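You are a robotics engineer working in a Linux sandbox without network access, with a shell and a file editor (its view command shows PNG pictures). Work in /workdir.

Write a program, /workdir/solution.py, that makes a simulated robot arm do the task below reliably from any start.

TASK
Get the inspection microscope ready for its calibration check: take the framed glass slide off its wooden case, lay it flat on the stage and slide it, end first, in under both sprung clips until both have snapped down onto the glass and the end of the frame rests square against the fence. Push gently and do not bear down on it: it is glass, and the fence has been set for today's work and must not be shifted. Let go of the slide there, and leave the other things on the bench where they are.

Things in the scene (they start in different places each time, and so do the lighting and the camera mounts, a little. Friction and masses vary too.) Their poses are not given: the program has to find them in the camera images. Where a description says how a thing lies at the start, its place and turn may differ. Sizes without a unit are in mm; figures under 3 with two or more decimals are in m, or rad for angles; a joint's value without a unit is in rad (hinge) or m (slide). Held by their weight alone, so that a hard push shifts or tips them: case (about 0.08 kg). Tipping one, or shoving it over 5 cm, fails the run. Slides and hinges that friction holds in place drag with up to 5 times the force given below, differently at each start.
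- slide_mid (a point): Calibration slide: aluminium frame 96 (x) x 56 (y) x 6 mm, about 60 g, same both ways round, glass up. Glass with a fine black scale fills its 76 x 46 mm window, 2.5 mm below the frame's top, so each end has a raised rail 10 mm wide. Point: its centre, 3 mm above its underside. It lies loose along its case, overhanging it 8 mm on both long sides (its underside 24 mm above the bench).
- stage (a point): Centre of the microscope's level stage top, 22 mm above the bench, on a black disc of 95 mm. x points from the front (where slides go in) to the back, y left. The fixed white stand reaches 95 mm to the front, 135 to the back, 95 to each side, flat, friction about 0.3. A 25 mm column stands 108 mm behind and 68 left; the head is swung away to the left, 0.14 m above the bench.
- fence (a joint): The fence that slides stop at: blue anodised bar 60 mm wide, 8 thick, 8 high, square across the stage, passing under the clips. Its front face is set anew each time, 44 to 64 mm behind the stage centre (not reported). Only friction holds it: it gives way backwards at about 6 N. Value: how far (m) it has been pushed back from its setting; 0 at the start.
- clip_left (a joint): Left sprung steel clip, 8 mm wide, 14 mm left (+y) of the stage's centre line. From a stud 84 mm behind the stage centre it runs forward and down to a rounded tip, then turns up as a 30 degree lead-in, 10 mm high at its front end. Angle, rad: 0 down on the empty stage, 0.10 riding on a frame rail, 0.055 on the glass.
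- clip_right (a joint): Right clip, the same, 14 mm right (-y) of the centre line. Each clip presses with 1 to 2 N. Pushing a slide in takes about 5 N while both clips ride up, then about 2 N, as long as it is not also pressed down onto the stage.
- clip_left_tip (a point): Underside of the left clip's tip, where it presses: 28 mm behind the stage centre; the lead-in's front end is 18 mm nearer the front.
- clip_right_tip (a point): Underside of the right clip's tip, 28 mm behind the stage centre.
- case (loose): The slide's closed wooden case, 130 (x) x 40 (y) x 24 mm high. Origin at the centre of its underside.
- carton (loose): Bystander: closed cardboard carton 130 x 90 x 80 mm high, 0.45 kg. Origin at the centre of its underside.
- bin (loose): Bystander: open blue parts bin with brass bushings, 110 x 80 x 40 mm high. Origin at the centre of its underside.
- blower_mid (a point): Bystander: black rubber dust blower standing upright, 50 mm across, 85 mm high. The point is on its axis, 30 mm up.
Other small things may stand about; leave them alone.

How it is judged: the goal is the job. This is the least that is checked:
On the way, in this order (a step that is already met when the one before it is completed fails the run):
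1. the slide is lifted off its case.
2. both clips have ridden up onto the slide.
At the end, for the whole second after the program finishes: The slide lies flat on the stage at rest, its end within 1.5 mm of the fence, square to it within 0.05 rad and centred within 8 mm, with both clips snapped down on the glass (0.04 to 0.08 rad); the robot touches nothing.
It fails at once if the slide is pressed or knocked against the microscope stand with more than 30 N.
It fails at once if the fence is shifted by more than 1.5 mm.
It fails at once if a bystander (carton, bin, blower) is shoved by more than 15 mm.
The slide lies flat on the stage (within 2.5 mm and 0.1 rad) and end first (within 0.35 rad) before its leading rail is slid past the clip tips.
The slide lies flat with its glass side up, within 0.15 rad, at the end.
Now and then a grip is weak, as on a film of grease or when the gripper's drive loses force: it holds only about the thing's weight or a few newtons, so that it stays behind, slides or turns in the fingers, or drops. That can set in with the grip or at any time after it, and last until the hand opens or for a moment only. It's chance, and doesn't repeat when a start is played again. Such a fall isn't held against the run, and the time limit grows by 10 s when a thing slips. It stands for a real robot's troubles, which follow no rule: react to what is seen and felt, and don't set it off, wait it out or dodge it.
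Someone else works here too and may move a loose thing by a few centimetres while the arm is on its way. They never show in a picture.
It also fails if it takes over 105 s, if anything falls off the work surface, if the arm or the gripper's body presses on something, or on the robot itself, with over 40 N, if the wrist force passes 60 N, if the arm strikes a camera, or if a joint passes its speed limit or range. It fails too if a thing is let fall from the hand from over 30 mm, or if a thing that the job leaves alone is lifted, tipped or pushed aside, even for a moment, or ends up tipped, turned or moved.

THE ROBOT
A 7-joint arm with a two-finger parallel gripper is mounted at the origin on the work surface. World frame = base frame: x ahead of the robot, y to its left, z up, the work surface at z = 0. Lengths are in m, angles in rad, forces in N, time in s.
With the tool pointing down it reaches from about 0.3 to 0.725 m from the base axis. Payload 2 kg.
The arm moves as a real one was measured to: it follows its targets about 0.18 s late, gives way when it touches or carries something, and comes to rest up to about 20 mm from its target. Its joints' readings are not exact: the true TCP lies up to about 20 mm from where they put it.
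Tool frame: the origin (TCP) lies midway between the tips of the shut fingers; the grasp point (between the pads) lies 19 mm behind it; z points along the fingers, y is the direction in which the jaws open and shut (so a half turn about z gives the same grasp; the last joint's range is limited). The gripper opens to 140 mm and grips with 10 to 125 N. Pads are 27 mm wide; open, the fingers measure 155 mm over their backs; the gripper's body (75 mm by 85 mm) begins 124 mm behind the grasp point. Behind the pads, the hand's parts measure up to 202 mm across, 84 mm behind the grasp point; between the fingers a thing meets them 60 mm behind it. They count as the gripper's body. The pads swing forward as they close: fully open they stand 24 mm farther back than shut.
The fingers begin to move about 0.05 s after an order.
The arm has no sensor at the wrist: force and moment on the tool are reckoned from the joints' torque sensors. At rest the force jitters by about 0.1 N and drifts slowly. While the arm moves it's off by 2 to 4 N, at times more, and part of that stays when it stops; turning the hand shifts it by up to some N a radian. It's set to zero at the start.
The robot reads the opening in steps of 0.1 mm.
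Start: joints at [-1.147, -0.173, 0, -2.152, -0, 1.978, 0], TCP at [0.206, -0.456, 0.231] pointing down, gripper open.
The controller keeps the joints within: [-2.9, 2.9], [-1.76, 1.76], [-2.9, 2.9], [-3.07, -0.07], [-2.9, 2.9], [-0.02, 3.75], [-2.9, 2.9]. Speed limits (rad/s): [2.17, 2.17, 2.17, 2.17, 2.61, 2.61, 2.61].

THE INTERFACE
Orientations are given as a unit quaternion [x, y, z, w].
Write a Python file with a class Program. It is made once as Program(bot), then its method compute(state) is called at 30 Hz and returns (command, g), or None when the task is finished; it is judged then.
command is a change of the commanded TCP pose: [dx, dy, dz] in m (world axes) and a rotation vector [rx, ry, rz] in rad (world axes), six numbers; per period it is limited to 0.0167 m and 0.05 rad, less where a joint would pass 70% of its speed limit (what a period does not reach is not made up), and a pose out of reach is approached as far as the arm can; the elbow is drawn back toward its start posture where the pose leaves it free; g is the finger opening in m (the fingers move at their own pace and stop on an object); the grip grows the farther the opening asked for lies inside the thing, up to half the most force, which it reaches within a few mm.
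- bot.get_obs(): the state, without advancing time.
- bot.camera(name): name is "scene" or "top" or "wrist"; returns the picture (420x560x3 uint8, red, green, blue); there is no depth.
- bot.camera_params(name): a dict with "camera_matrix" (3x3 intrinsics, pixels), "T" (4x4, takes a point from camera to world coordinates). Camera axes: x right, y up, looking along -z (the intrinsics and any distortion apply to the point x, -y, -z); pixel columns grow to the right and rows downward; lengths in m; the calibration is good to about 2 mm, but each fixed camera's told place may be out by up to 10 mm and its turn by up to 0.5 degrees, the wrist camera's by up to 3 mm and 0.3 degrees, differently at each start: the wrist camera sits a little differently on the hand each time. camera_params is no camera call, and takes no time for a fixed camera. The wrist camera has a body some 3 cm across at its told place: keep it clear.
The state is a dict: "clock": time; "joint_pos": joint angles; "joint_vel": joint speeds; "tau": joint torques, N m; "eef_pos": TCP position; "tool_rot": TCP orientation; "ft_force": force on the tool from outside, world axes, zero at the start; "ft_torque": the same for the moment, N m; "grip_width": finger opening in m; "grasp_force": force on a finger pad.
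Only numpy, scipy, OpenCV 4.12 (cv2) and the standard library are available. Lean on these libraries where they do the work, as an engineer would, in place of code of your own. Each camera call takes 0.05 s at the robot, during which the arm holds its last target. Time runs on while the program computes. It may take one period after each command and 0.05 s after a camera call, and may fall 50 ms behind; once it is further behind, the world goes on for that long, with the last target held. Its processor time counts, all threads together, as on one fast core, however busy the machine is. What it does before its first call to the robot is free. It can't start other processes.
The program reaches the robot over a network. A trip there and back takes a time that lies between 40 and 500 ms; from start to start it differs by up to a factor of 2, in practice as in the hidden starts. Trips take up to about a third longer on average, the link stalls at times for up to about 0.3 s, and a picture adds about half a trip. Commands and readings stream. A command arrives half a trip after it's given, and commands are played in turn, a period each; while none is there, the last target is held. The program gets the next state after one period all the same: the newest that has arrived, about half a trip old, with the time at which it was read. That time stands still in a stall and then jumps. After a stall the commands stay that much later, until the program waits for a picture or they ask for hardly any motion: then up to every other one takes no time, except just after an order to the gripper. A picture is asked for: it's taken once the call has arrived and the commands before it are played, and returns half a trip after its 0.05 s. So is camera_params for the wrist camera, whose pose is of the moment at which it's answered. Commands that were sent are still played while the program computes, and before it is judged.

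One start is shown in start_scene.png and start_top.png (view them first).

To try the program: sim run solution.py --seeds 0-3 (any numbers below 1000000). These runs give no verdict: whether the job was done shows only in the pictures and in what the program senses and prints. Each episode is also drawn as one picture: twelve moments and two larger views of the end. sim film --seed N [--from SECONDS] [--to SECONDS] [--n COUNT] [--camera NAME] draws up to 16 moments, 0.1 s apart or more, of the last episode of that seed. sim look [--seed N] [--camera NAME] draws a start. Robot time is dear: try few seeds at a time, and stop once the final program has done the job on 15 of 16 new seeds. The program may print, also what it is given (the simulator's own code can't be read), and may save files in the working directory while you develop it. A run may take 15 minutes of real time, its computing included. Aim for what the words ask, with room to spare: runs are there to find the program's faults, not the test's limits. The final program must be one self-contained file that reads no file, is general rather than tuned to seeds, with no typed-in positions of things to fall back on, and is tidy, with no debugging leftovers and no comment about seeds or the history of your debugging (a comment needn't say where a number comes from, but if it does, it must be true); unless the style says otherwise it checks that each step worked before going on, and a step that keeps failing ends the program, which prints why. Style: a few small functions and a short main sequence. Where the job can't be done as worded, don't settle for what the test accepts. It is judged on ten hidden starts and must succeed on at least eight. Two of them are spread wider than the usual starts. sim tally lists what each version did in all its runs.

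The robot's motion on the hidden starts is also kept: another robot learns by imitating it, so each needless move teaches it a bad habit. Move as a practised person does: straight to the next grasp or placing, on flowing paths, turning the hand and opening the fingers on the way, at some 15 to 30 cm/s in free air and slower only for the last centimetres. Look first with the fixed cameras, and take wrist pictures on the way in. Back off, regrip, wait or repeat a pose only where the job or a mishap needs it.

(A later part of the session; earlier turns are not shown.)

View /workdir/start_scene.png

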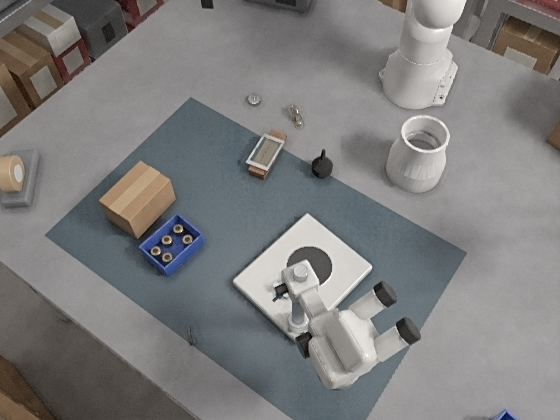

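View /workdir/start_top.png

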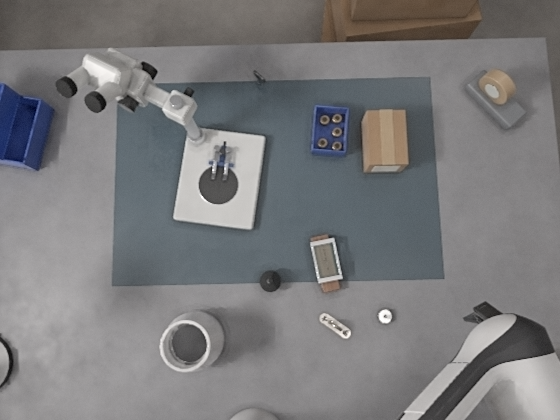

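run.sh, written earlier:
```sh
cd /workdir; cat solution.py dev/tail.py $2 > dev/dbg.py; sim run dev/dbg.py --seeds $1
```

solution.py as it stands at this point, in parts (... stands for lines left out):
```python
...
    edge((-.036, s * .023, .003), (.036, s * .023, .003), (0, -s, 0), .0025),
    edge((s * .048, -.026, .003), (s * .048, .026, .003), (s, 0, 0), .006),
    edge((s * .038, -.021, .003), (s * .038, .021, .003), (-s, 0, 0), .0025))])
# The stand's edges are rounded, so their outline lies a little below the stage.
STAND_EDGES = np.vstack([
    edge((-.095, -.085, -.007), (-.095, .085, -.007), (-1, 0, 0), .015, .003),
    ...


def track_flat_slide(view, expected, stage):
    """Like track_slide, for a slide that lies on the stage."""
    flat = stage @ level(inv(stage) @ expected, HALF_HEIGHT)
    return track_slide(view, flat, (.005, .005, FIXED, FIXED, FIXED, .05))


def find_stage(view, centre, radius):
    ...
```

```bash
cd /workdir; python3 - <<'E'
s=open('solution.py').read()
def rep(a,b):
    global s
    assert a in s,a
    s=s.replace(a,b)
rep('''# The stand's edges are rounded''','''# The slide's leading end, beside and between the clips.
END_EDGES = np.vstack([edge((.048, a, .003), (.048, b, .003), (1, 0, 0), step=.001)
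                       for a, b in ((-.027, -.02), (-.008, .008), (.02, .027))])
# The stand's edges are rounded''')
rep('''    """Like track_slide, for a slide that lies on the stage."""
    flat = stage @ level(inv(stage) @ expected, HALF_HEIGHT)
    return track_slide(view, flat, (.005, .005, FIXED, FIXED, FIXED, .05))
''','''    """Like track_slide, for a slide that lies on the stage; most exact at its leading end."""
    flat = stage @ level(inv(stage) @ expected, HALF_HEIGHT)
    slide = track_slide(view, flat, (.005, .005, FIXED, FIXED, FIXED, .05))
    if slide is None:
        return None
    refined, share = fit(view, END_EDGES, slide, [.002] + [FIXED] * 5, (1.5, 1.5))
    return refined if share > .6 else slide
''')
open('solution.py','w').write(s)
E
sh dev/run.sh 1-3; for i in -3 -2 -1; do python3 dev/show.py $i 5 10 | cut -c1-160 | grep -E "lower|hold|push|pic|^[0-9]" | grep -v grasp; cp m1.png s$i.png; done; python3 -c "
import cv2,numpy as np
cv2.imwrite('m1.png',cv2.resize(np.vstack([cv2.imread(f's-{i}.png') for i in(3,2,1)]),None,fx=.75,fy=.75,interpolation=cv2.INTER_AREA))"
```

View /workdir/m1.png

```text
seed 1: ran (23.65 s, 0.13 s of it while the program computed)
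  peaks (forces smoothed over 0.04 s; joint_speed as a share of its limit): {'wrist_N': 10.43, 'joint_speed': 0.31}
  printed:
    Trying again: the slide slipped in the fingers
    gap 0.048613588654873086 (np.float64(0.048802474944488194), np.float64(-0.0005627980373438535))
    Done: the slide lies -0.7 mm from the fence, -0.8 mm off centre, -0.000 rad askew
    /workdir/data/run_2196065.pkl trip 0.28
seed 2: ran (21.12 s, 0.11 s of it while the program computed)
  peaks (forces smoothed over 0.04 s; joint_speed as a share of its limit): {'wrist_N': 10.28, 'joint_speed': 0.36}
  printed:
    gap 0.05384688113530445 (np.float64(0.05410721576927824), np.float64(-0.000839687423363919))
    Done: the slide lies -0.5 mm from the fence, -0.3 mm off centre, -0.002 rad askew
    /workdir/data/run_2196032.pkl trip 0.39
seed 3: ran (20.93 s, 0.05 s of it while the program computed)
  peaks (forces smoothed over 0.04 s; joint_speed as a share of its limit): {'wrist_N': 8.88, 'joint_speed': 0.3}
  printed:
    gap 0.044537818481492075 (np.float64(0.04416616701812881), np.float64(-0.0005108121301942506))
    Done: the slide lies -0.3 mm from the fence, 0.1 mm off centre, -0.004 rad askew
    /workdir/data/run_2196013.pkl trip 0.43
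seed 1 drawn, picture: /workdir/pics/film_9_1.png
seed 2 drawn, picture: /workdir/pics/film_9_2.png
seed 3 drawn, picture: /workdir/pics/film_9_3.png
3 run
10.14 [469.2 103.3  81.8] e [ -2.0  -1.3  -1.3  -6.3  -4.1   1.6] c [  3.8  -0.6   0.5] F [ -2.5  -0.3  -1.4] 51.8 65 lay/lower
10.28 [474.4 103.5  76.9] e [ -2.1  -1.1   4.7  -6.0  -7.4   1.3] c [  3.7  -0.6   0.5] F [ -1.6  -1.9  -1.8] 51.8 65 lay/lower
10.47 [479.7 103.0  60.2] e [ -1.5  -1.5   2.6  -5.9  -7.7   0.4] c [  3.5  -0.5   0.6] F [ -3.7  -0.5  -2.0] 51.8 65 lay/lower
10.62 [481.5 103.0  45.8] e [ -1.6  -1.5   0.3  -4.9  -3.0  -0.1] c [  2.3   1.9   1.6] F [ -1.0  -0.8  -2.8] 51.8 65 lay/hold
-- picture 3
11.25 [481.9 104.4  34.6] e [ -1.7  -0.2  -2.4  -4.5   1.6   2.2] c [  5.6   2.4   1.5] F [ -1.1  -0.9  -1.9] 51.8 65 lay/lower
11.45 [481.8 104.6  34.6] e [ -1.7  -0.2  -2.4  -4.5   1.6   2.2] c [  3.6  -0.2   0.7] F [ -1.1  -0.8  -2.2] 51.8 65 lay/lower
11.60 [481.8 104.5  34.6] e [ -1.7  -0.3  -2.4  -4.6   1.6   2.0] c [  3.8  -0.2   0.7] F [ -1.4  -0.8  -2.2] 51.8 65 lay/lower
11.78 [482.4 104.5  34.7] e [ -1.1  -0.5  -1.6  -4.2   0.0   1.5] c [  3.9  -0.1   0.8] F [ -1.7  -1.0  -2.4] 51.8 65 lay/lower
11.93 [482.8 104.9  33.8] e [ -0.6  -0.5   0.4  -2.9  -1.3   0.6] c [  4.0  -0.0   0.8] F [ -1.0  -0.3  -2.6] 51.8 65 lay/lower
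12.10 [482.9 105.7  30.8] e [ -0.3  -0.3   0.8  -2.4  -1.6   0.2] c [  4.9   2.3   1.2] F [ -1.2  -0.8  -2.8] 51.8 65 lay/lower
12.28 [482.7 106.3  27.2] e [ -0.4  -0.0  -0.0  -1.8  -0.8   0.0] c [  5.6   4.7   1.8] F [ -0.5  -1.0  -0.9] 51.8 65 lay/hold
12.43 [482.7 106.3  26.8] e [ -0.3  -0.2   1.1  -1.2  -1.0   0.2] c [  6.4   4.9   2.5] F [ -1.4  -1.2   2.0] 51.8 66 lay/hold
12.61 [482.7 106.4  26.8] e [ -0.2  -0.2   1.6  -1.3  -1.2   0.8] c [  6.7   4.9   3.1] F [ -1.8  -1.1   2.2] 51.8 66 lay/hold
12.78 [482.9 106.5  26.9] e [ -0.1  -0.1   1.7  -1.6  -1.6   1.1] c [  5.7   4.9   1.1] F [ -2.2  -1.1   1.6] 51.8 66 push/advance/step
12.92 [483.2 106.7  27.1] e [  0.3   0.1   1.9  -1.6  -2.1   0.8] c [  0.7   2.9   1.8] F [ -1.9  -0.8  -0.0] 51.8 66 push/advance/step
13.09 [483.6 106.8  27.3] e [  0.7   0.2   2.2  -1.5  -2.7   0.2] c [  1.5  -0.1   1.8] F [ -1.6  -0.6  -1.6] 51.8 65 push/advance/step
13.28 [483.9 106.8  27.3] e [  0.3   0.3   0.5  -1.2  -2.8  -0.9] c [ 14.5   1.0   3.6] F [ -2.2  -0.8  -1.7] 51.8 65 push/advance/step
13.44 [485.9 106.9  27.4] e [ -0.6   0.3   0.5  -1.3  -3.6  -1.0] c [ 23.3   2.1   5.5] F [ -2.1  -0.2  -2.0] 51.8 65 push/advance/step
13.59 [489.3 106.9  27.4] e [ -1.6   0.3   0.6  -1.3  -4.3  -0.1] c [ 18.4   0.6   6.6] F [ -1.5  -0.3  -3.1] 51.8 65 push/advance/step
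13.78 [496.1 107.0  27.1] e [  0.2   0.4   0.2  -0.1  -7.6   0.9] c [ 17.0   3.1   6.7] F [ -6.1  -0.3  -1.0] 51.8 65 push/advance/step
13.94 [501.3 106.9  27.2] e [  0.7   0.3   0.2   0.6 -10.3   1.1] c [ 16.3   4.2   6.6] F [ -8.4   0.5   2.5] 51.8 66 push/advance/step
14.11 [501.6 106.8  27.2] e [ -3.1   0.2   0.2  -2.2  -1.0   1.5] c [ 15.3   4.1   6.2] F [ -8.0   0.7  -0.1] 51.8 65 push/advance/step
14.28 [506.2 106.7  27.2] e [ -1.5   0.1   0.1  -1.9  -1.1   0.6] c [  3.1   1.9   7.1] F [ -4.0   0.1  -4.6] 51.8 65 push/advance/step
14.44 [513.7 106.3  27.2] e [  4.1  -0.3   0.1   0.2  -5.5  -1.6] c [ -2.8   0.7   8.3] F [ -2.2  -1.7  -3.7] 51.8 65 push/advance/step
-- picture 4
14.93 [517.6 106.1  27.2] e [  6.7  -0.5   0.1  -0.2  -7.9  -2.2] c [  3.9   2.7   4.6] F [ -3.3  -0.3  -1.7] 51.8 65 push/advance/step
15.23 [517.7 106.0  27.2] e [  6.7  -0.5   0.1  -0.3  -7.9  -2.3] c [ 10.7   4.6   2.7] F [ -3.4  -0.4  -1.8] 51.8 65 push/advance/step
15.42 [517.7 105.9  27.2] e [  6.7  -0.5   0.1  -0.2  -7.9  -2.4] c [ 13.4   5.4   2.3] F [ -3.3  -0.4  -1.8] 51.8 65 push/advance/step
15.60 [517.7 105.8  27.2] e [  5.9  -0.4   0.1  -0.2  -6.9  -2.5] c [ 13.4   5.4   2.3] F [ -3.8  -0.3  -1.7] 51.8 65 push/advance/step
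15.78 [517.8 105.7  27.3] e [  3.8  -0.4   0.0  -0.0  -4.2  -2.6] c [ 13.4   5.4   2.3] F [ -4.2  -0.4  -1.1] 51.8 65 push/advance/step
15.93 [517.9 105.6  27.3] e [  1.2  -0.3  -0.1   0.1  -1.1  -2.7] c [ 13.4   5.4   2.3] F [ -5.1  -0.6  -0.3] 51.8 65 push/advance/step
16.10 [518.7 105.6  27.4] e [ -0.4  -0.2  -0.1   0.1   1.3  -2.1] c [ 13.4   5.4   2.3] F [ -5.1  -0.9  -1.0] 51.8 65 push/advance/step
16.25 [520.0 105.6  27.4] e [ -0.8  -0.1  -0.2   0.0   2.4  -1.8] c [ 11.5   4.9   2.9] F [ -5.4  -0.9  -0.0] 51.8 65 push/advance/step
16.44 [521.4 105.6  27.5] e [ -0.2  -0.1  -0.2   0.2   2.5  -1.5] c [ 14.3   5.4   2.5] F [ -5.2  -1.2   0.3] 51.8 65 push/advance/step
16.60 [521.7 105.6  27.5] e [ -0.2  -0.1  -0.2   0.2   2.6  -1.5] c [ 15.5   5.5   2.9] F [ -6.3  -1.3   1.0] 51.8 66 push/advance/step
16.77 [521.7 105.6  27.5] e [ -0.2  -0.1  -0.2  -0.1   2.6  -1.5] c [ 16.7   5.6   3.2] F [ -6.3  -1.4   1.1] 51.8 66 push/advance/step
16.90 [521.7 105.6  27.5] e [ -0.2  -0.1  -0.2  -0.1   2.5  -1.5] c [ 17.9   5.6   3.6] F [ -6.5  -1.4   1.1] 51.8 66 push/advance/step
-- picture 5
17.10 [521.7 105.6  27.5] e [ -0.2  -0.1  -0.2  -0.1   2.5  -1.5] c [ 11.5   5.0   4.1] F [ -6.8  -1.3   1.0] 51.8 66 release
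17.76 [521.8 105.6  27.5] e [ -0.1  -0.1  -0.1  -0.2   2.4  -1.5] c [ -5.9   1.6   7.9] F [ -7.4  -1.2   1.0] 51.8 66 release/hold
17.93 [521.8 105.6  27.5] e [ -0.1  -0.1  -0.1  -0.2   2.4  -1.5] c [ -2.7   2.4   7.8] F [ -7.4  -1.1   1.1] 51.8 66 release/hold
18.08 [521.6 105.6  27.5] e [ -0.3  -0.1  -0.2  -0.4   3.0  -1.4] c [ -1.0   2.8   8.0] F [ -4.6  -1.2  -0.2] 51.8 65 check/move
18.27 [521.4 105.8  27.4] e [ -0.5   0.0  -0.3  -0.7   3.3   0.1] c [ -1.4   2.5   9.8] F [ -2.2  -1.9  -1.0] 78.0 0 check/move
18.42 [521.3 105.8  27.4] e [ -0.6   0.1  -0.3  -0.8   3.3   0.7] c [ -1.3   2.5   9.8] F [ -1.8  -2.1  -1.1] 78.0 0 check/move
18.60 [521.7 105.8  28.0] e [ -0.2   0.1  -0.8  -0.7   2.1   1.0] c [ -1.5   2.4   9.8] F [ -1.8  -1.7  -1.8] 78.0 0 check/move
18.77 [523.7 105.8  36.4] e [  1.8   0.1  -4.7  -2.0   2.8   0.7] c [ -1.8   2.4   9.7] F [ -1.3  -0.4  -3.5] 78.0 0 check/move
18.94 [526.0 105.9  53.4] e [  4.1   0.2  -4.4  -3.1   2.4   0.2] c [ -4.0  -0.7   8.7] F [ -0.0  -0.8  -2.4] 78.0 0 check/move
0 258 [451.5 -325.1  32.4 -27.2  21.0 155.1] 0.99 d [  1.2  -0.7   2.4 -26.2  22.1  67.8]
1 258 [452.4 -323.6  31.9 -37.5  14.9 152.4] 0.99 d [  1.1   1.4  -0.4 -10.7  -5.2  -2.9]
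2 275 [502.5 124.9  28.2  -0.7 -14.4  41.1] 0.28 d [ -5.0   0.0   6.2  -0.9 -14.4   2.7]
2 175 [520.2 125.3  27.7   0.1  -1.9  36.7] 0.74 d [ 12.7  -0.2   5.7   0.0  -1.9  -1.7]
2 275 [520.1 125.6  28.1  -3.6  -8.9  40.3] 0.77 d [ -0.0   0.4   0.3  -3.8  -7.0   3.6]
2 258 [462.6 121.7  84.7  -4.5  11.7  38.4] 0.63 d [  1.7   0.0   0.7   2.5   8.9  -0.8]
3 275 [519.5 127.2  26.7 -17.2  -9.8  39.3] 0.83 d [ -0.6   1.6  -1.4 -13.6  -0.6  -0.9]
3 258 [476.9 123.6  37.1  -6.2 -43.8  39.7] 0.73 d [  0.6   0.2   1.0   0.6 -36.8  -1.7]
4 275 [520.5 126.9  27.4  -9.8 -21.4  40.4] 0.80 d [  1.0  -0.3   0.7   7.1 -11.7   0.9]
4 258 [513.7 126.5  30.2  -9.8 -21.4  33.5] 0.64 d [  0.8   0.0  -0.0  -0.0   0.0  -3.5]
4 28 [513.5 126.5  30.2  -9.8 -21.4  33.5] 0.96 d [ -0.2  -0.0  -0.0   0.0   0.0   0.0]
4 18 [565.0 128.7  28.3  -9.8 -21.4  40.4] 1.00 d [ -0.5  -0.0  -0.0   0.0   0.0   0.0]
5 275 [520.1 126.7  27.4  -9.1 -24.2  38.9] 0.80 d [ -0.4  -0.2   0.1   0.7  -2.8  -1.5]
5 258 [517.2 126.6  30.3  -9.1 -24.2  35.7] 0.64 d [  0.2   0.0  -0.0  -0.0   0.0  -3.0]
5 28 [516.7 126.5  30.3  -9.1 -24.2  35.7] 1.00 d [ -0.4  -0.0  -0.0   0.0   0.0   0.0]
5 18 [564.2 128.4  28.5  -9.1 -24.2  38.9] 1.00 d [ -0.3  -0.0  -0.0   0.0   0.0   0.0]
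6 258 [518.0 125.7  30.8 -25.4  -4.9  32.5] 0.82 d [  1.1  -1.1  -0.4 -14.9  16.7  -6.3]
6 275 [521.1 125.7  27.3  -8.2 -18.7  37.4] 0.80 d [  1.0  -1.1  -0.2   0.9   5.4  -1.5]
6 258 [518.1 125.7  30.2  -8.2 -18.7  33.9] 0.84 d [  0.2  -0.0   0.0  -0.0   0.0   1.3]
6 28 [517.8 125.7  30.2  -8.2 -18.7  33.9] 1.00 d [ -0.3   0.0  -0.0   0.0   0.0   0.0]
6 18 [565.5 127.3  28.1  -8.2 -18.7  37.4] 1.00 d [ -0.6  -0.0  -0.0   0.0   0.0   0.0]
10.06 [499.0 240.0  44.5] e [ -0.1  -0.8   6.2  -3.5   0.7   2.2] c [  1.2   4.0   1.0] F [ -0.1  -0.2  -0.9] 51.9 64 lay/hold
-- picture 3
10.72 [499.0 240.7  32.9] e [ -0.1   0.0  -1.4  -4.5  -1.0   2.4] c [  3.8   5.4   1.6] F [  0.8  -0.7  -1.6] 51.9 64 lay/lower
10.90 [499.1 240.5  32.9] e [ -0.1   0.0  -1.4  -4.5  -1.0   2.4] c [  8.3   4.3   2.3] F [  0.8  -1.0  -1.6] 51.9 64 lay/lower
11.05 [499.3 240.1  32.8] e [ -0.1  -0.1  -1.4  -4.7  -1.1   1.9] c [  9.0   3.1   2.2] F [  0.9  -1.1  -1.6] 51.9 64 lay/lower
11.23 [499.4 239.1  32.1] e [  0.1  -1.1  -0.3  -5.7  -2.6   1.6] c [  8.7   3.7   2.2] F [  0.6  -0.8  -0.8] 51.9 64 lay/lower
11.40 [499.1 238.8  29.7] e [ -0.1  -1.7   0.5  -5.9  -3.6   2.2] c [  7.0   6.8   2.3] F [  0.2  -0.9  -0.2] 51.9 64 lay/lower
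11.56 [498.6 239.2  26.7] e [ -0.4  -1.6   0.4  -5.2  -3.4   2.2] c [  6.8   7.2   2.2] F [ -0.1  -1.5  -0.4] 51.9 65 lay/lower
11.73 [499.8 240.0  26.7] e [  0.9  -0.9   2.3  -3.2  -6.4   2.6] c [  4.2   5.9   1.9] F [  0.3  -1.3   0.0] 51.9 65 push/advance/step
11.89 [499.9 240.2  26.7] e [  1.0  -0.8   3.0  -1.6  -6.5   1.3] c [ -0.7   3.2   1.8] F [  0.1  -1.8   1.9] 51.9 66 push/advance/step
12.05 [499.8 240.2  26.6] e [  0.9  -0.8   3.1  -0.9  -6.2  -0.5] c [ -0.7   3.3   1.7] F [  0.1  -2.0   2.7] 51.9 66 push/advance/step
12.23 [500.1 240.6  26.7] e [  0.8  -0.4  -0.1  -0.0  -5.9  -2.1] c [  1.8   3.4   1.8] F [  0.4  -1.3   1.2] 51.9 65 push/advance/step
12.40 [500.4 240.6  26.7] e [ -1.4  -0.3  -0.0  -0.8  -2.5  -2.3] c [ 20.3   4.0   4.0] F [  0.1  -1.1   0.8] 51.9 65 push/advance/step
12.53 [502.6 241.0  26.7] e [ -3.4  -0.0  -0.0  -0.5  -1.5  -2.0] c [ 18.6   3.9   5.3] F [ -0.1  -1.2   0.7] 51.9 65 push/advance/step
12.70 [509.9 241.0  27.0] e [ -0.9   0.0   0.2   0.6  -6.3  -1.2] c [ 14.8   4.8   5.9] F [ -2.4  -1.8  -1.7] 51.9 64 push/advance/step
12.89 [517.2 241.0  26.9] e [  1.5  -0.0   0.1   1.1 -11.3   0.7] c [ 14.6   4.7   5.8] F [ -6.4  -1.4   2.4] 51.9 65 push/advance/step
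13.03 [517.7 241.0  27.0] e [ -2.2  -0.0   0.1  -1.4  -5.2   0.5] c [ 13.0   4.6   5.3] F [ -6.2  -1.6   0.8] 51.9 66 push/advance/step
13.23 [518.2 240.9  27.1] e [ -4.9  -0.1   0.2  -1.6   5.0  -1.3] c [ 10.8   3.9   5.5] F [ -7.8  -1.8   2.0] 51.9 65 push/advance/step
13.38 [521.8 241.2  27.2] e [ -3.4   0.2   0.3  -0.9   3.4  -2.4] c [ -1.7  -0.1   7.5] F [ -2.2  -1.4  -1.3] 51.9 64 push/advance/step
-- picture 4
13.97 [529.8 240.9  27.0] e [  3.0  -0.2   0.1  -0.9  -2.6  -1.9] c [ -2.9  -0.1   7.1] F [ -0.5  -0.3  -0.4] 51.9 65 push/advance/step
14.14 [529.8 240.9  27.0] e [  3.0  -0.2   0.1  -0.9  -2.6  -2.0] c [  6.8   5.0   3.0] F [ -0.5  -0.2  -0.3] 51.9 65 push/advance/step
14.32 [529.8 240.8  27.0] e [  3.0  -0.2   0.1  -0.8  -2.5  -2.1] c [ 11.5   7.4   1.8] F [ -0.5  -0.1  -0.3] 51.9 65 push/advance/step
14.48 [529.9 240.9  27.0] e [  2.5  -0.2   0.0  -0.5  -1.8  -2.1] c [ 11.5   7.4   1.8] F [ -0.8  -0.2  -0.5] 51.9 65 push/advance/step
14.66 [530.1 240.9  27.0] e [  0.7  -0.1  -0.1  -0.1   0.8  -1.7] c [ 11.5   7.4   1.8] F [ -1.3   0.2  -0.3] 51.9 65 push/advance/step
14.82 [533.7 241.3  27.1] e [  1.0   0.5  -0.2   1.4  -0.6  -2.0] c [ 11.5   7.3   1.9] F [ -2.7  -0.2  -0.4] 51.9 64 push/advance/step
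15.00 [535.1 241.3  27.1] e [ -1.1   0.6  -0.4   1.2   2.5  -1.9] c [ 11.6   7.3   1.9] F [ -3.2   0.6   0.2] 51.9 64 push/advance/step
15.14 [537.0 241.3  27.2] e [ -2.7   0.7  -0.5   0.5   4.9  -1.6] c [ 11.6   7.2   1.9] F [ -4.0   0.5   0.5] 51.9 64 push/advance/step
15.31 [539.8 241.1  27.2] e [ -3.0   0.6  -0.7   0.3   6.3  -1.6] c [ 11.6   7.1   1.9] F [ -3.2   1.0   0.1] 51.9 64 push/advance/step
15.49 [542.4 240.8  27.3] e [ -2.7   0.4  -0.8  -0.1   6.9  -1.6] c [ 10.4   6.4   1.9] F [ -2.9   1.5   2.1] 51.9 64 push/advance/step
15.65 [543.9 240.6  27.3] e [ -2.7   0.3  -0.8  -0.5   7.4  -1.5] c [  4.0   3.4   4.4] F [ -3.4   1.4   1.7] 51.9 64 push/advance/step
15.83 [544.7 240.5  27.3] e [ -2.7   0.2  -0.9  -0.9   7.5  -1.5] c [  2.5   2.5   6.5] F [ -3.4   1.6   1.5] 51.9 64 push/advance/step
15.99 [544.7 240.5  27.3] e [ -3.0   0.2  -0.9  -1.2   7.8  -1.3] c [  3.9   1.6   6.8] F [ -3.5   1.6   1.7] 51.9 64 push/advance/step
16.13 [544.7 240.5  27.3] e [ -3.0   0.2  -0.9  -1.6   7.6  -1.1] c [  5.8   0.2   7.1] F [ -3.6   1.6   1.6] 51.9 64 push/advance/step
16.32 [545.0 240.5  27.4] e [ -2.7   0.2  -0.8  -1.8   6.8  -0.8] c [  7.8  -0.9   7.4] F [ -3.3   1.6   0.7] 51.9 64 push/advance/step
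16.48 [545.9 240.2  27.4] e [ -1.8  -0.1  -0.8  -1.9   4.3  -0.2] c [ 13.2   0.4   7.0] F [ -2.7   1.6   0.7] 51.9 64 push/advance/step
16.64 [546.9 239.9  27.6] e [ -0.8  -0.4  -0.6  -2.0   1.4   0.4] c [ 18.8   2.7   4.5] F [ -3.0   1.5   0.3] 51.9 64 push/advance/step
16.79 [548.0 239.6  27.8] e [  0.3  -0.6  -0.4  -1.9  -1.4   0.9] c [ 20.2   3.7   3.8] F [ -2.6   0.6  -0.8] 51.9 64 push/advance/step
16.98 [548.4 239.6  27.9] e [  0.6  -0.7  -0.3  -2.2  -2.4   1.3] c [ 20.9   4.8   4.1] F [ -3.3   0.4  -0.7] 51.9 64 push/advance/step
17.16 [548.4 239.6  27.8] e [  0.7  -0.7  -0.4  -2.4  -2.5   1.4] c [ 21.5   6.3   4.4] F [ -3.9   0.3   0.5] 51.9 64 push/advance/step
-- picture 5
17.32 [548.4 239.6  27.8] e [  0.7  -0.7  -0.4  -2.3  -2.6   1.4] c [ 12.0   6.4   4.4] F [ -4.2   0.3   0.5] 51.9 64 release
17.94 [548.5 239.6  27.9] e [  0.7  -0.7  -0.3  -2.2  -2.6   1.2] c [ -7.6   0.7   7.6] F [ -4.8  -0.2   0.4] 51.9 64 release/hold
18.12 [548.4 239.7  27.9] e [  0.7  -0.6  -0.3  -1.8  -2.5   0.8] c [ -7.7   0.1   8.5] F [ -4.3  -0.9   0.5] 51.9 64 release/hold
18.27 [547.8 239.6  27.4] e [  0.1  -0.7  -0.8  -1.7  -1.3   0.1] c [ -5.5   1.2   9.0] F [ -1.3   0.6   0.0] 61.8 0 check/move
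18.43 [547.7 239.8  27.4] e [ -0.0  -0.5  -0.8  -1.0  -0.9  -0.3] c [ -3.1   2.4   9.6] F [ -1.0   1.0   0.5] 78.0 0 check/move
18.62 [547.7 239.8  27.4] e [ -0.0  -0.4  -0.8  -0.8  -0.9  -0.5] c [ -3.2   2.6   9.6] F [ -1.2   1.1   0.1] 78.0 0 check/move
18.77 [548.8 240.4  29.7] e [  1.1   0.1  -1.2   0.3  -3.0  -0.6] c [ -3.0   2.0   9.6] F [ -1.4   1.5  -1.4] 78.0 0 check/move
18.95 [550.5 241.0  42.0] e [  2.8   0.7  -3.0  -0.1  -2.6  -0.9] c [ -1.9  -0.8   9.6] F [ -0.6   1.3  -1.3] 78.0 0 check/move
18.97 [550.7 241.0  43.6] e [  2.9   0.7 -17.8  -0.1  -2.7  -0.9] c [ -1.4  -2.4   9.6] F [ -1.0   1.8  -1.3] 78.0 0 check/move
0 258 [446.7 -153.3  31.3 -24.7  -3.6  15.6] 0.93 d [  0.4  -0.8   1.3 -24.6  -4.7 102.8]
1 258 [446.8 -151.4  31.3 -35.6   0.0  11.9] 0.96 d [  0.1   1.8   0.0 -10.8   3.8  -3.6]
2 275 [584.9  94.7  28.0  -5.2 -14.2 -257.7] 0.73 d [  4.8  -9.4   6.0  -3.4 -14.7 -16.1]
2 258 [538.4 114.3  84.7  -9.9 -22.5 -242.4] 0.56 d [ -0.7  -0.0  -1.2   0.3 -22.0  -3.1]
3 275 [584.5  96.0  27.5 -15.2  -5.8 -256.4] 0.85 d [ -0.7   1.1  -0.5 -10.9   7.1   1.4]
3 258 [543.3 106.0  36.7  -2.2 -36.8 -260.5] 0.75 d [ -0.7   0.1  -0.4   9.9 -21.3  -5.3]
4 275 [584.5  95.2  28.2 -12.3 -29.5 -256.5] 0.81 d [  0.2  -0.8   0.7   5.8 -23.2  -0.3]
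4 258 [573.6  98.8  30.8 -12.2 -29.6 -264.0] 0.66 d [ -0.7   0.1  -0.0  -0.0   0.0  -5.8]
4 28 [573.4  98.9  30.8 -12.2 -29.6 -264.0] 0.86 d [ -0.2   0.0  -0.0   0.0   0.0   0.0]
4 18 [636.6  81.5  29.8 -12.3 -29.5 -256.5] 0.94 d [ -0.2  -0.0  -0.0   0.0   0.0   0.0]
5 275 [584.6  94.9  28.0  -7.2 -30.0 -256.3] 0.85 d [  0.1  -0.2  -0.2   5.1   0.2   0.1]
5 258 [591.1  92.8  31.2  -7.2 -30.0 -256.8] 0.65 d [  0.4   0.1   0.0  -0.0  -0.0  -1.7]
5 28 [591.1  92.8  31.2  -7.2 -30.0 -256.8] 1.00 d [  0.0   0.0   0.0   0.0   0.0   0.0]
5 18 [636.9  81.2  29.7  -7.2 -30.0 -256.3] 1.00 d [ -0.4  -0.0  -0.0   0.0   0.0   0.0]
6 258 [591.4  91.7  31.5 -15.7  -6.3 -259.3] 0.86 d [  1.0  -1.0   0.1  -4.7  23.9  -2.8]
6 275 [584.7  93.8  28.5  -7.5 -29.0 -257.0] 0.88 d [  0.4  -1.0   0.4  -0.4   1.0  -0.6]
6 258 [591.6  91.7  31.7  -7.5 -29.0 -258.7] 0.88 d [  0.1   0.0  -0.0  -0.0   0.0   0.5]
6 28 [590.9  91.9  31.7  -7.5 -29.0 -258.7] 1.00 d [ -0.7   0.0  -0.0   0.0   0.0   0.0]
6 18 [637.0  80.1  30.1  -7.5 -29.0 -257.0] 1.00 d [ -0.4  -0.0  -0.0   0.0   0.0   0.0]
10.04 [466.6  15.1  38.4] e [ -1.1  -1.7   1.6  -2.6   0.3   0.5] c [  8.4   0.6   1.4] F [  1.9   2.8  -0.7] 52.0 64 lay/hold
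-- picture 3
10.53 [467.4  17.4  32.7] e [ -0.3   0.5  -2.0  -1.3   1.6   2.0] c [  6.3  -0.1   0.8] F [  3.3   3.1  -0.0] 52.0 64 lay/lower
10.72 [467.8  17.6  32.9] e [  0.0   0.5  -1.8  -1.3   1.0   2.0] c [  3.3  -0.6   0.0] F [  3.4   2.7  -0.4] 52.0 64 lay/lower
10.88 [467.8  17.6  32.9] e [  0.0   0.3  -1.3  -0.8   1.0   1.4] c [  3.3  -0.7   0.0] F [  3.8   2.7  -0.3] 52.0 64 lay/lower
11.05 [467.9  17.5  32.3] e [  0.2  -0.2   0.7  -0.7   0.0   0.6] c [  3.3  -0.6   0.0] F [  4.0   3.2  -0.3] 52.0 64 lay/lower
11.22 [467.5  17.8  29.3] e [ -0.2  -0.3   1.1  -1.2  -0.7   0.2] c [  3.3  -0.5   0.1] F [  2.7   2.3  -0.5] 52.0 64 lay/lower
11.39 [467.2  18.4  25.8] e [ -0.5  -0.1   0.6  -1.1  -0.4   0.1] c [  4.1  -0.1   0.3] F [ -1.7   2.4  18.4] 52.2 76 lay/lower
11.53 [467.5  18.4  25.9] e [ -0.2  -0.2   2.6  -1.0  -1.4   1.2] c [  4.5   2.7  -0.4] F [  1.3   2.0   6.6] 52.0 68 push/advance/step
11.72 [467.5  18.4  25.9] e [ -0.2  -0.3   3.3  -1.3  -1.4   1.9] c [  2.7   0.3   0.8] F [  0.6   1.9   8.4] 52.0 69 push/advance/step
11.88 [467.6  18.4  26.0] e [ -0.2  -0.3   0.0  -1.4  -1.6   2.1] c [  0.9  -0.5   1.1] F [  1.0   1.7   5.9] 52.0 67 push/advance/step
12.05 [467.9  18.5  26.1] e [ -1.5  -0.3   0.2  -1.6  -2.0   2.2] c [  6.4  -0.1   1.8] F [  2.5   1.7   0.8] 52.0 64 push/advance/step
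12.22 [469.6  18.7  26.1] e [ -3.3  -0.1   0.1  -1.4  -1.0   2.1] c [ 22.9   1.0   4.5] F [  1.6   2.4   1.1] 52.0 64 push/advance/step
12.38 [474.0  19.0  26.3] e [ -3.6   0.3   0.3  -0.4  -2.8   1.5] c [ 20.0   0.5   5.7] F [  1.4   2.5  -0.4] 52.0 64 push/advance/step
12.54 [480.4  19.4  26.4] e [ -2.1   0.6   0.3   0.9  -5.6   0.2] c [ 17.2  -0.0   6.2] F [ -1.1   3.5  -1.0] 52.0 63 push/advance/step
12.72 [484.8  19.5  26.2] e [ -2.3   0.8   0.0   1.4  -5.4  -0.3] c [ 17.2  -0.3   6.2] F [ -8.4   4.4  12.2] 52.0 72 push/advance/step
12.87 [486.2  19.6  26.2] e [ -4.5   0.8  -0.0   1.1  -0.1  -0.5] c [ 16.3   0.2   5.9] F [ -8.9   4.8  13.5] 52.0 73 push/advance/step
13.05 [487.1  19.5  26.4] e [ -6.2   0.8   0.2   0.4   7.2  -0.6] c [  8.1   2.1   7.7] F [ -4.1   3.6  -0.1] 52.0 65 push/advance/step
13.22 [487.3  19.5  26.3] e [ -7.5   0.7   0.1  -0.2  11.2  -0.6] c [  6.6   2.3   9.1] F [ -6.7   3.5   6.0] 52.0 68 push/advance/step
13.37 [487.2  19.5  26.4] e [ -8.3   0.7   0.1  -0.4  12.0  -0.5] c [ 11.2   2.7   8.4] F [ -5.2   3.8   4.7] 52.0 68 push/advance/step
13.55 [487.2  19.5  26.3] e [ -8.5   0.7   0.1  -0.6  12.1  -0.4] c [ 12.4   2.7   8.7] F [ -5.2   4.0   5.2] 52.0 68 push/advance/step
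13.69 [487.2  19.5  26.3] e [ -8.5   0.7   0.1  -0.9  12.0  -0.2] c [ 13.6   2.7   9.1] F [ -5.3   4.1   5.6] 52.0 68 push/advance/step
13.88 [487.2  19.5  26.4] e [ -8.5   0.7   0.1  -1.1  12.0  -0.3] c [ 14.8   2.7   9.4] F [ -5.2   4.2   5.1] 52.0 68 push/advance/step
14.04 [487.2  19.5  26.4] e [ -8.4   0.7   0.1  -0.9  11.9  -0.1] c [ 15.9   2.7   9.7] F [ -5.7   4.2   5.2] 52.0 68 push/advance/step
14.21 [487.3  19.5  26.4] e [ -8.3   0.7   0.1  -0.7  11.8   0.3] c [ 17.0   2.6  10.0] F [ -6.1   4.3   5.3] 52.0 68 push/advance/step
14.38 [487.4  19.5  26.4] e [ -8.3   0.7   0.1  -0.5  11.6   1.0] c [ 18.0   2.6  10.3] F [ -6.9   4.3   5.4] 52.0 68 push/advance/step
14.56 [487.4  19.5  26.4] e [ -8.2   0.7   0.1  -0.2  10.9   1.4] c [ 19.1   2.6  10.7] F [ -7.2   4.4   5.4] 52.0 68 push/advance/step
14.72 [487.5  19.5  26.4] e [ -8.2   0.7   0.1  -0.0   9.7   1.7] c [ 20.2   2.5  11.0] F [ -7.4   4.4   5.6] 52.0 68 push/advance/step
14.89 [487.6  19.5  26.4] e [ -8.1   0.7   0.1   0.2   8.1   2.2] c [ 21.2   2.5  11.3] F [ -7.7   4.7   5.6] 52.0 68 push/advance/step
-- picture 4
15.05 [494.0  19.4  26.8] e [ -1.7   0.6   0.5   1.9 -12.4   1.3] c [  5.7   1.7   9.4] F [ -0.6   4.0  -5.1] 52.0 63 release
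15.53 [504.3  18.4  26.9] e [  8.7  -0.4   0.7   4.3 -41.2  -1.8] c [ -7.4  -0.5   7.6] F [  1.6   3.1  -5.4] 52.0 63 release/hold
15.69 [504.1  18.4  26.8] e [  8.4  -0.4   0.5   4.3 -40.8  -1.8] c [ -1.1  -2.4   4.9] F [  2.8   3.2  -4.7] 52.0 63 release/hold
-- picture 5
-- picture 6
18.13 [503.9  19.0  26.2] e [  1.5   0.5  -0.0  -1.9  -6.1  -1.3] c [  8.9   2.4   2.0] F [  1.4   5.1   1.0] 51.8 66 push/advance/step
18.30 [503.9  18.7  26.2] e [  1.5   0.5  -0.0  -2.0  -6.2  -1.3] c [ 12.4   2.6   1.5] F [  1.3   4.9   0.7] 51.8 65 push/advance/step
18.46 [504.0  18.4  26.2] e [  1.3   0.5   0.0  -1.4  -5.9  -1.2] c [ 12.5   1.7   1.5] F [ -0.0   4.8   0.9] 51.8 65 push/advance/step
18.64 [504.4  18.0  26.3] e [  0.0   0.3   0.0  -1.0  -4.0  -1.0] c [ 12.6   0.6   1.5] F [ -0.2   4.6   1.0] 51.8 65 push/advance/step
18.79 [505.7  17.6  26.3] e [ -1.1  -0.1   0.0  -0.9  -1.8  -1.0] c [ 12.6   0.8   1.5] F [ -0.1   4.0   0.4] 51.8 65 push/advance/step
18.96 [507.7  17.3  26.3] e [ -1.4  -0.5   0.0  -0.8  -0.2  -1.0] c [ 12.5   2.5   1.5] F [ -0.1   2.6   1.2] 51.8 65 push/advance/step
19.13 [509.6  17.2  26.3] e [ -1.2  -0.7   0.0  -0.8   0.7  -0.9] c [ 12.5   2.5   1.5] F [ -0.4   2.2   1.1] 51.8 65 push/advance/step
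19.31 [510.8  17.1  26.3] e [ -0.9  -0.7   0.0  -0.7   1.0  -1.1] c [ 12.6   2.6   1.6] F [  0.2   2.1   1.2] 51.8 65 push/advance/step
19.47 [511.4  17.1  26.3] e [ -0.6  -0.7   0.0  -0.6   1.0  -1.2] c [ 13.6   2.7   1.9] F [  0.3   1.8   1.1] 51.8 65 push/advance/step
19.62 [511.4  17.2  26.3] e [ -0.6  -0.7   0.0  -0.7   0.9  -1.2] c [ 14.8   2.8   2.2] F [  0.1   1.7   1.1] 51.8 65 push/advance/step
19.80 [511.7  17.2  26.3] e [ -0.4  -0.7   0.0  -0.7   0.8  -1.0] c [ 16.0   2.9   2.6] F [  0.1   1.6   0.6] 51.8 65 push/advance/step
19.95 [512.1  17.2  26.4] e [  0.1  -0.7   0.1  -0.8   0.5  -0.7] c [ 17.2   3.0   2.9] F [  0.1   1.4   0.4] 51.8 65 push/advance/step
20.14 [512.9  17.2  26.4] e [  0.9  -0.7   0.1  -0.8  -0.4  -0.5] c [ 18.5   3.1   3.3] F [ -0.1   1.8  -0.1] 51.8 65 push/advance/step
-- picture 7
20.62 [513.4  17.2  26.4] e [  1.4  -0.7   0.1  -0.8  -1.2  -0.3] c [ -4.2   2.1   6.3] F [ -1.6   1.4   0.7] 51.9 65 release
20.79 [513.4  17.2  26.4] e [  1.4  -0.7   0.1  -0.8  -1.2  -0.2] c [ -8.2   2.0   7.7] F [ -1.6   1.4   0.9] 51.9 65 release/hold
20.96 [512.7  17.2  25.9] e [  0.7  -0.6  -0.4  -0.9   0.1  -0.1] c [ -8.6   2.0   7.9] F [  1.5   2.0  -0.1] 67.9 0 check/move
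21.12 [512.4  17.5  25.7] e [  0.4  -0.4  -0.6  -0.9   0.5   0.4] c [ -3.9   2.2   8.9] F [  1.6   1.6  -0.1] 78.0 0 check/move
21.28 [512.4  17.6  25.7] e [  0.4  -0.3  -0.6  -1.0   0.6   0.7] c [ -2.8   2.3   9.2] F [  1.9   1.5  -0.3] 78.0 0 check/move
21.47 [511.9  17.4  28.4] e [ -0.1  -0.4  -5.3  -1.4   2.1   0.5] c [ -2.8   2.3   9.2] F [  1.2   2.4  -0.7] 78.0 0 check/move
21.62 [512.7  17.2  40.4] e [  0.7  -0.7  -9.5  -2.5   4.9  -0.3] c [ -2.8   2.5   9.3] F [  1.6   2.4  -1.0] 78.0 0 check/move
21.78 [514.4  17.0  57.7] e [  2.3  -0.9  -7.3  -3.4   2.6  -0.9] c [ -2.8  -0.2   9.4] F [  4.6   3.9  -0.4] 78.0 0 check/move
0 258 [484.8 -288.2  32.4 -17.8  -1.5 -41.9] 1.00 d [ -0.3   0.5   2.4 -17.7  -2.3  45.3]
1 258 [484.9 -286.5  30.3 -15.1  -5.0 -41.6] 0.95 d [  0.1   1.8  -2.1   2.8  -3.4   0.3]
2 275 [464.9 163.5  27.4   0.2  -5.7 278.2] 0.10 d [ -2.9  -0.8   5.4  -0.6  -5.7  -0.2]
2 175 [485.3 148.4  27.9  -2.0  -4.0 292.8] 0.68 d [ 12.5 -20.8   5.9  -2.6  -3.7  14.4]
2 275 [487.7 147.3  28.0  -7.1 -12.9 260.4] 0.82 d [  2.0  -1.8   0.1  -6.4  -8.0 -32.4]
2 258 [425.1 153.5  90.2 -10.0  17.9 274.8] 0.65 d [ -0.2   0.4   2.6  -4.4  17.5  -3.9]
3 275 [487.3 148.5  26.4 -21.5 -14.9 258.8] 0.93 d [ -0.2   1.3  -1.7 -14.5  -0.1  -1.6]
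3 258 [446.3 136.0  36.1 -15.8 -20.5 264.1] 0.77 d [  0.4  -0.1   0.3  -8.1  -9.5   2.6]
4 275 [486.7 148.9  27.0  -8.8 -17.1 261.4] 0.79 d [ -0.4   0.5   0.7  12.4  -3.9   2.6]
4 258 [481.6 146.8  30.0  -8.7 -17.1 258.1] 0.62 d [  0.5  -0.1   0.0  -0.0  -0.0   1.1]
4 28 [483.2 147.3  30.0  -8.7 -17.1 258.1] 0.82 d [  1.6   0.0   0.0   0.0   0.0   0.0]
5 258 [480.8 145.9  28.5 -14.4 -23.9 257.0] 0.90 d [ -1.4  -0.6  -1.5 -16.4 -22.5  82.5]
5 275 [488.1 148.8  26.4 -14.4  -8.6 260.6] 0.82 d [  1.3  -0.4  -0.7  -4.5   9.1  -0.7]
5 258 [480.6 145.9  29.3 -14.4  -8.7 257.6] 0.88 d [ -0.2  -0.0   0.0   0.0  -0.0   0.7]
5 28 [481.0 146.0  29.3 -14.4  -8.7 257.6] 1.00 d [  0.5  -0.0   0.0   0.0   0.0   0.0]
6 275 [487.6 148.3  26.4 -14.5 -12.9 259.8] 0.84 d [ -0.6  -0.4   0.1  -0.6  -4.2  -0.8]
6 258 [480.7 146.1  29.3 -14.4 -12.9 256.0] 0.84 d [ -0.2  -0.1  -0.0  -0.0   0.0  -0.0]
6 28 [480.4 146.1  29.3 -14.4 -12.9 256.0] 1.00 d [ -0.2   0.0  -0.0   0.0   0.0   0.0]
6 18 [534.6 160.8  27.0 -14.5 -12.9 259.8] 0.78 d [ -0.9  -0.0  -0.0   0.0   0.0   0.0]
7 275 [487.7 148.5  26.6 -11.2 -21.9 260.5] 0.84 d [  0.1   0.2   0.2   2.1  -9.3   0.6]
7 258 [489.8 148.2  29.7 -11.2 -21.9 258.8] 0.80 d [  0.2  -0.1  -0.0   0.0   0.0  -1.0]
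7 28 [489.1 148.0  29.7 -11.2 -21.9 258.8] 1.00 d [ -0.7  -0.0  -0.0   0.0   0.0   0.0]
7 18 [534.8 161.1  27.6 -11.2 -21.9 260.5] 1.00 d [ -0.7   0.0  -0.0   0.0   0.0   0.0]
8 258 [490.9 147.2  28.2 -25.1  -9.6 259.6] 0.91 d [ -0.4  -1.3  -1.5  -9.3  12.3   0.0]
8 275 [488.6 147.4  26.4 -11.7 -18.4 260.2] 0.85 d [  0.7  -1.2  -0.3  -0.0   3.5  -0.3]
8 258 [490.8 147.2  29.4 -11.7 -18.4 259.9] 0.84 d [ -0.1   0.0  -0.0   0.0   0.0   0.1]
8 28 [490.1 147.0  29.4 -11.7 -18.4 259.9] 1.00 d [ -0.7  -0.0  -0.0   0.0   0.0   0.0]
8 18 [535.7 160.0  27.2 -11.7 -18.4 260.2] 0.56 d [ -1.3   0.0  -0.0   0.0   0.0   0.0]
```

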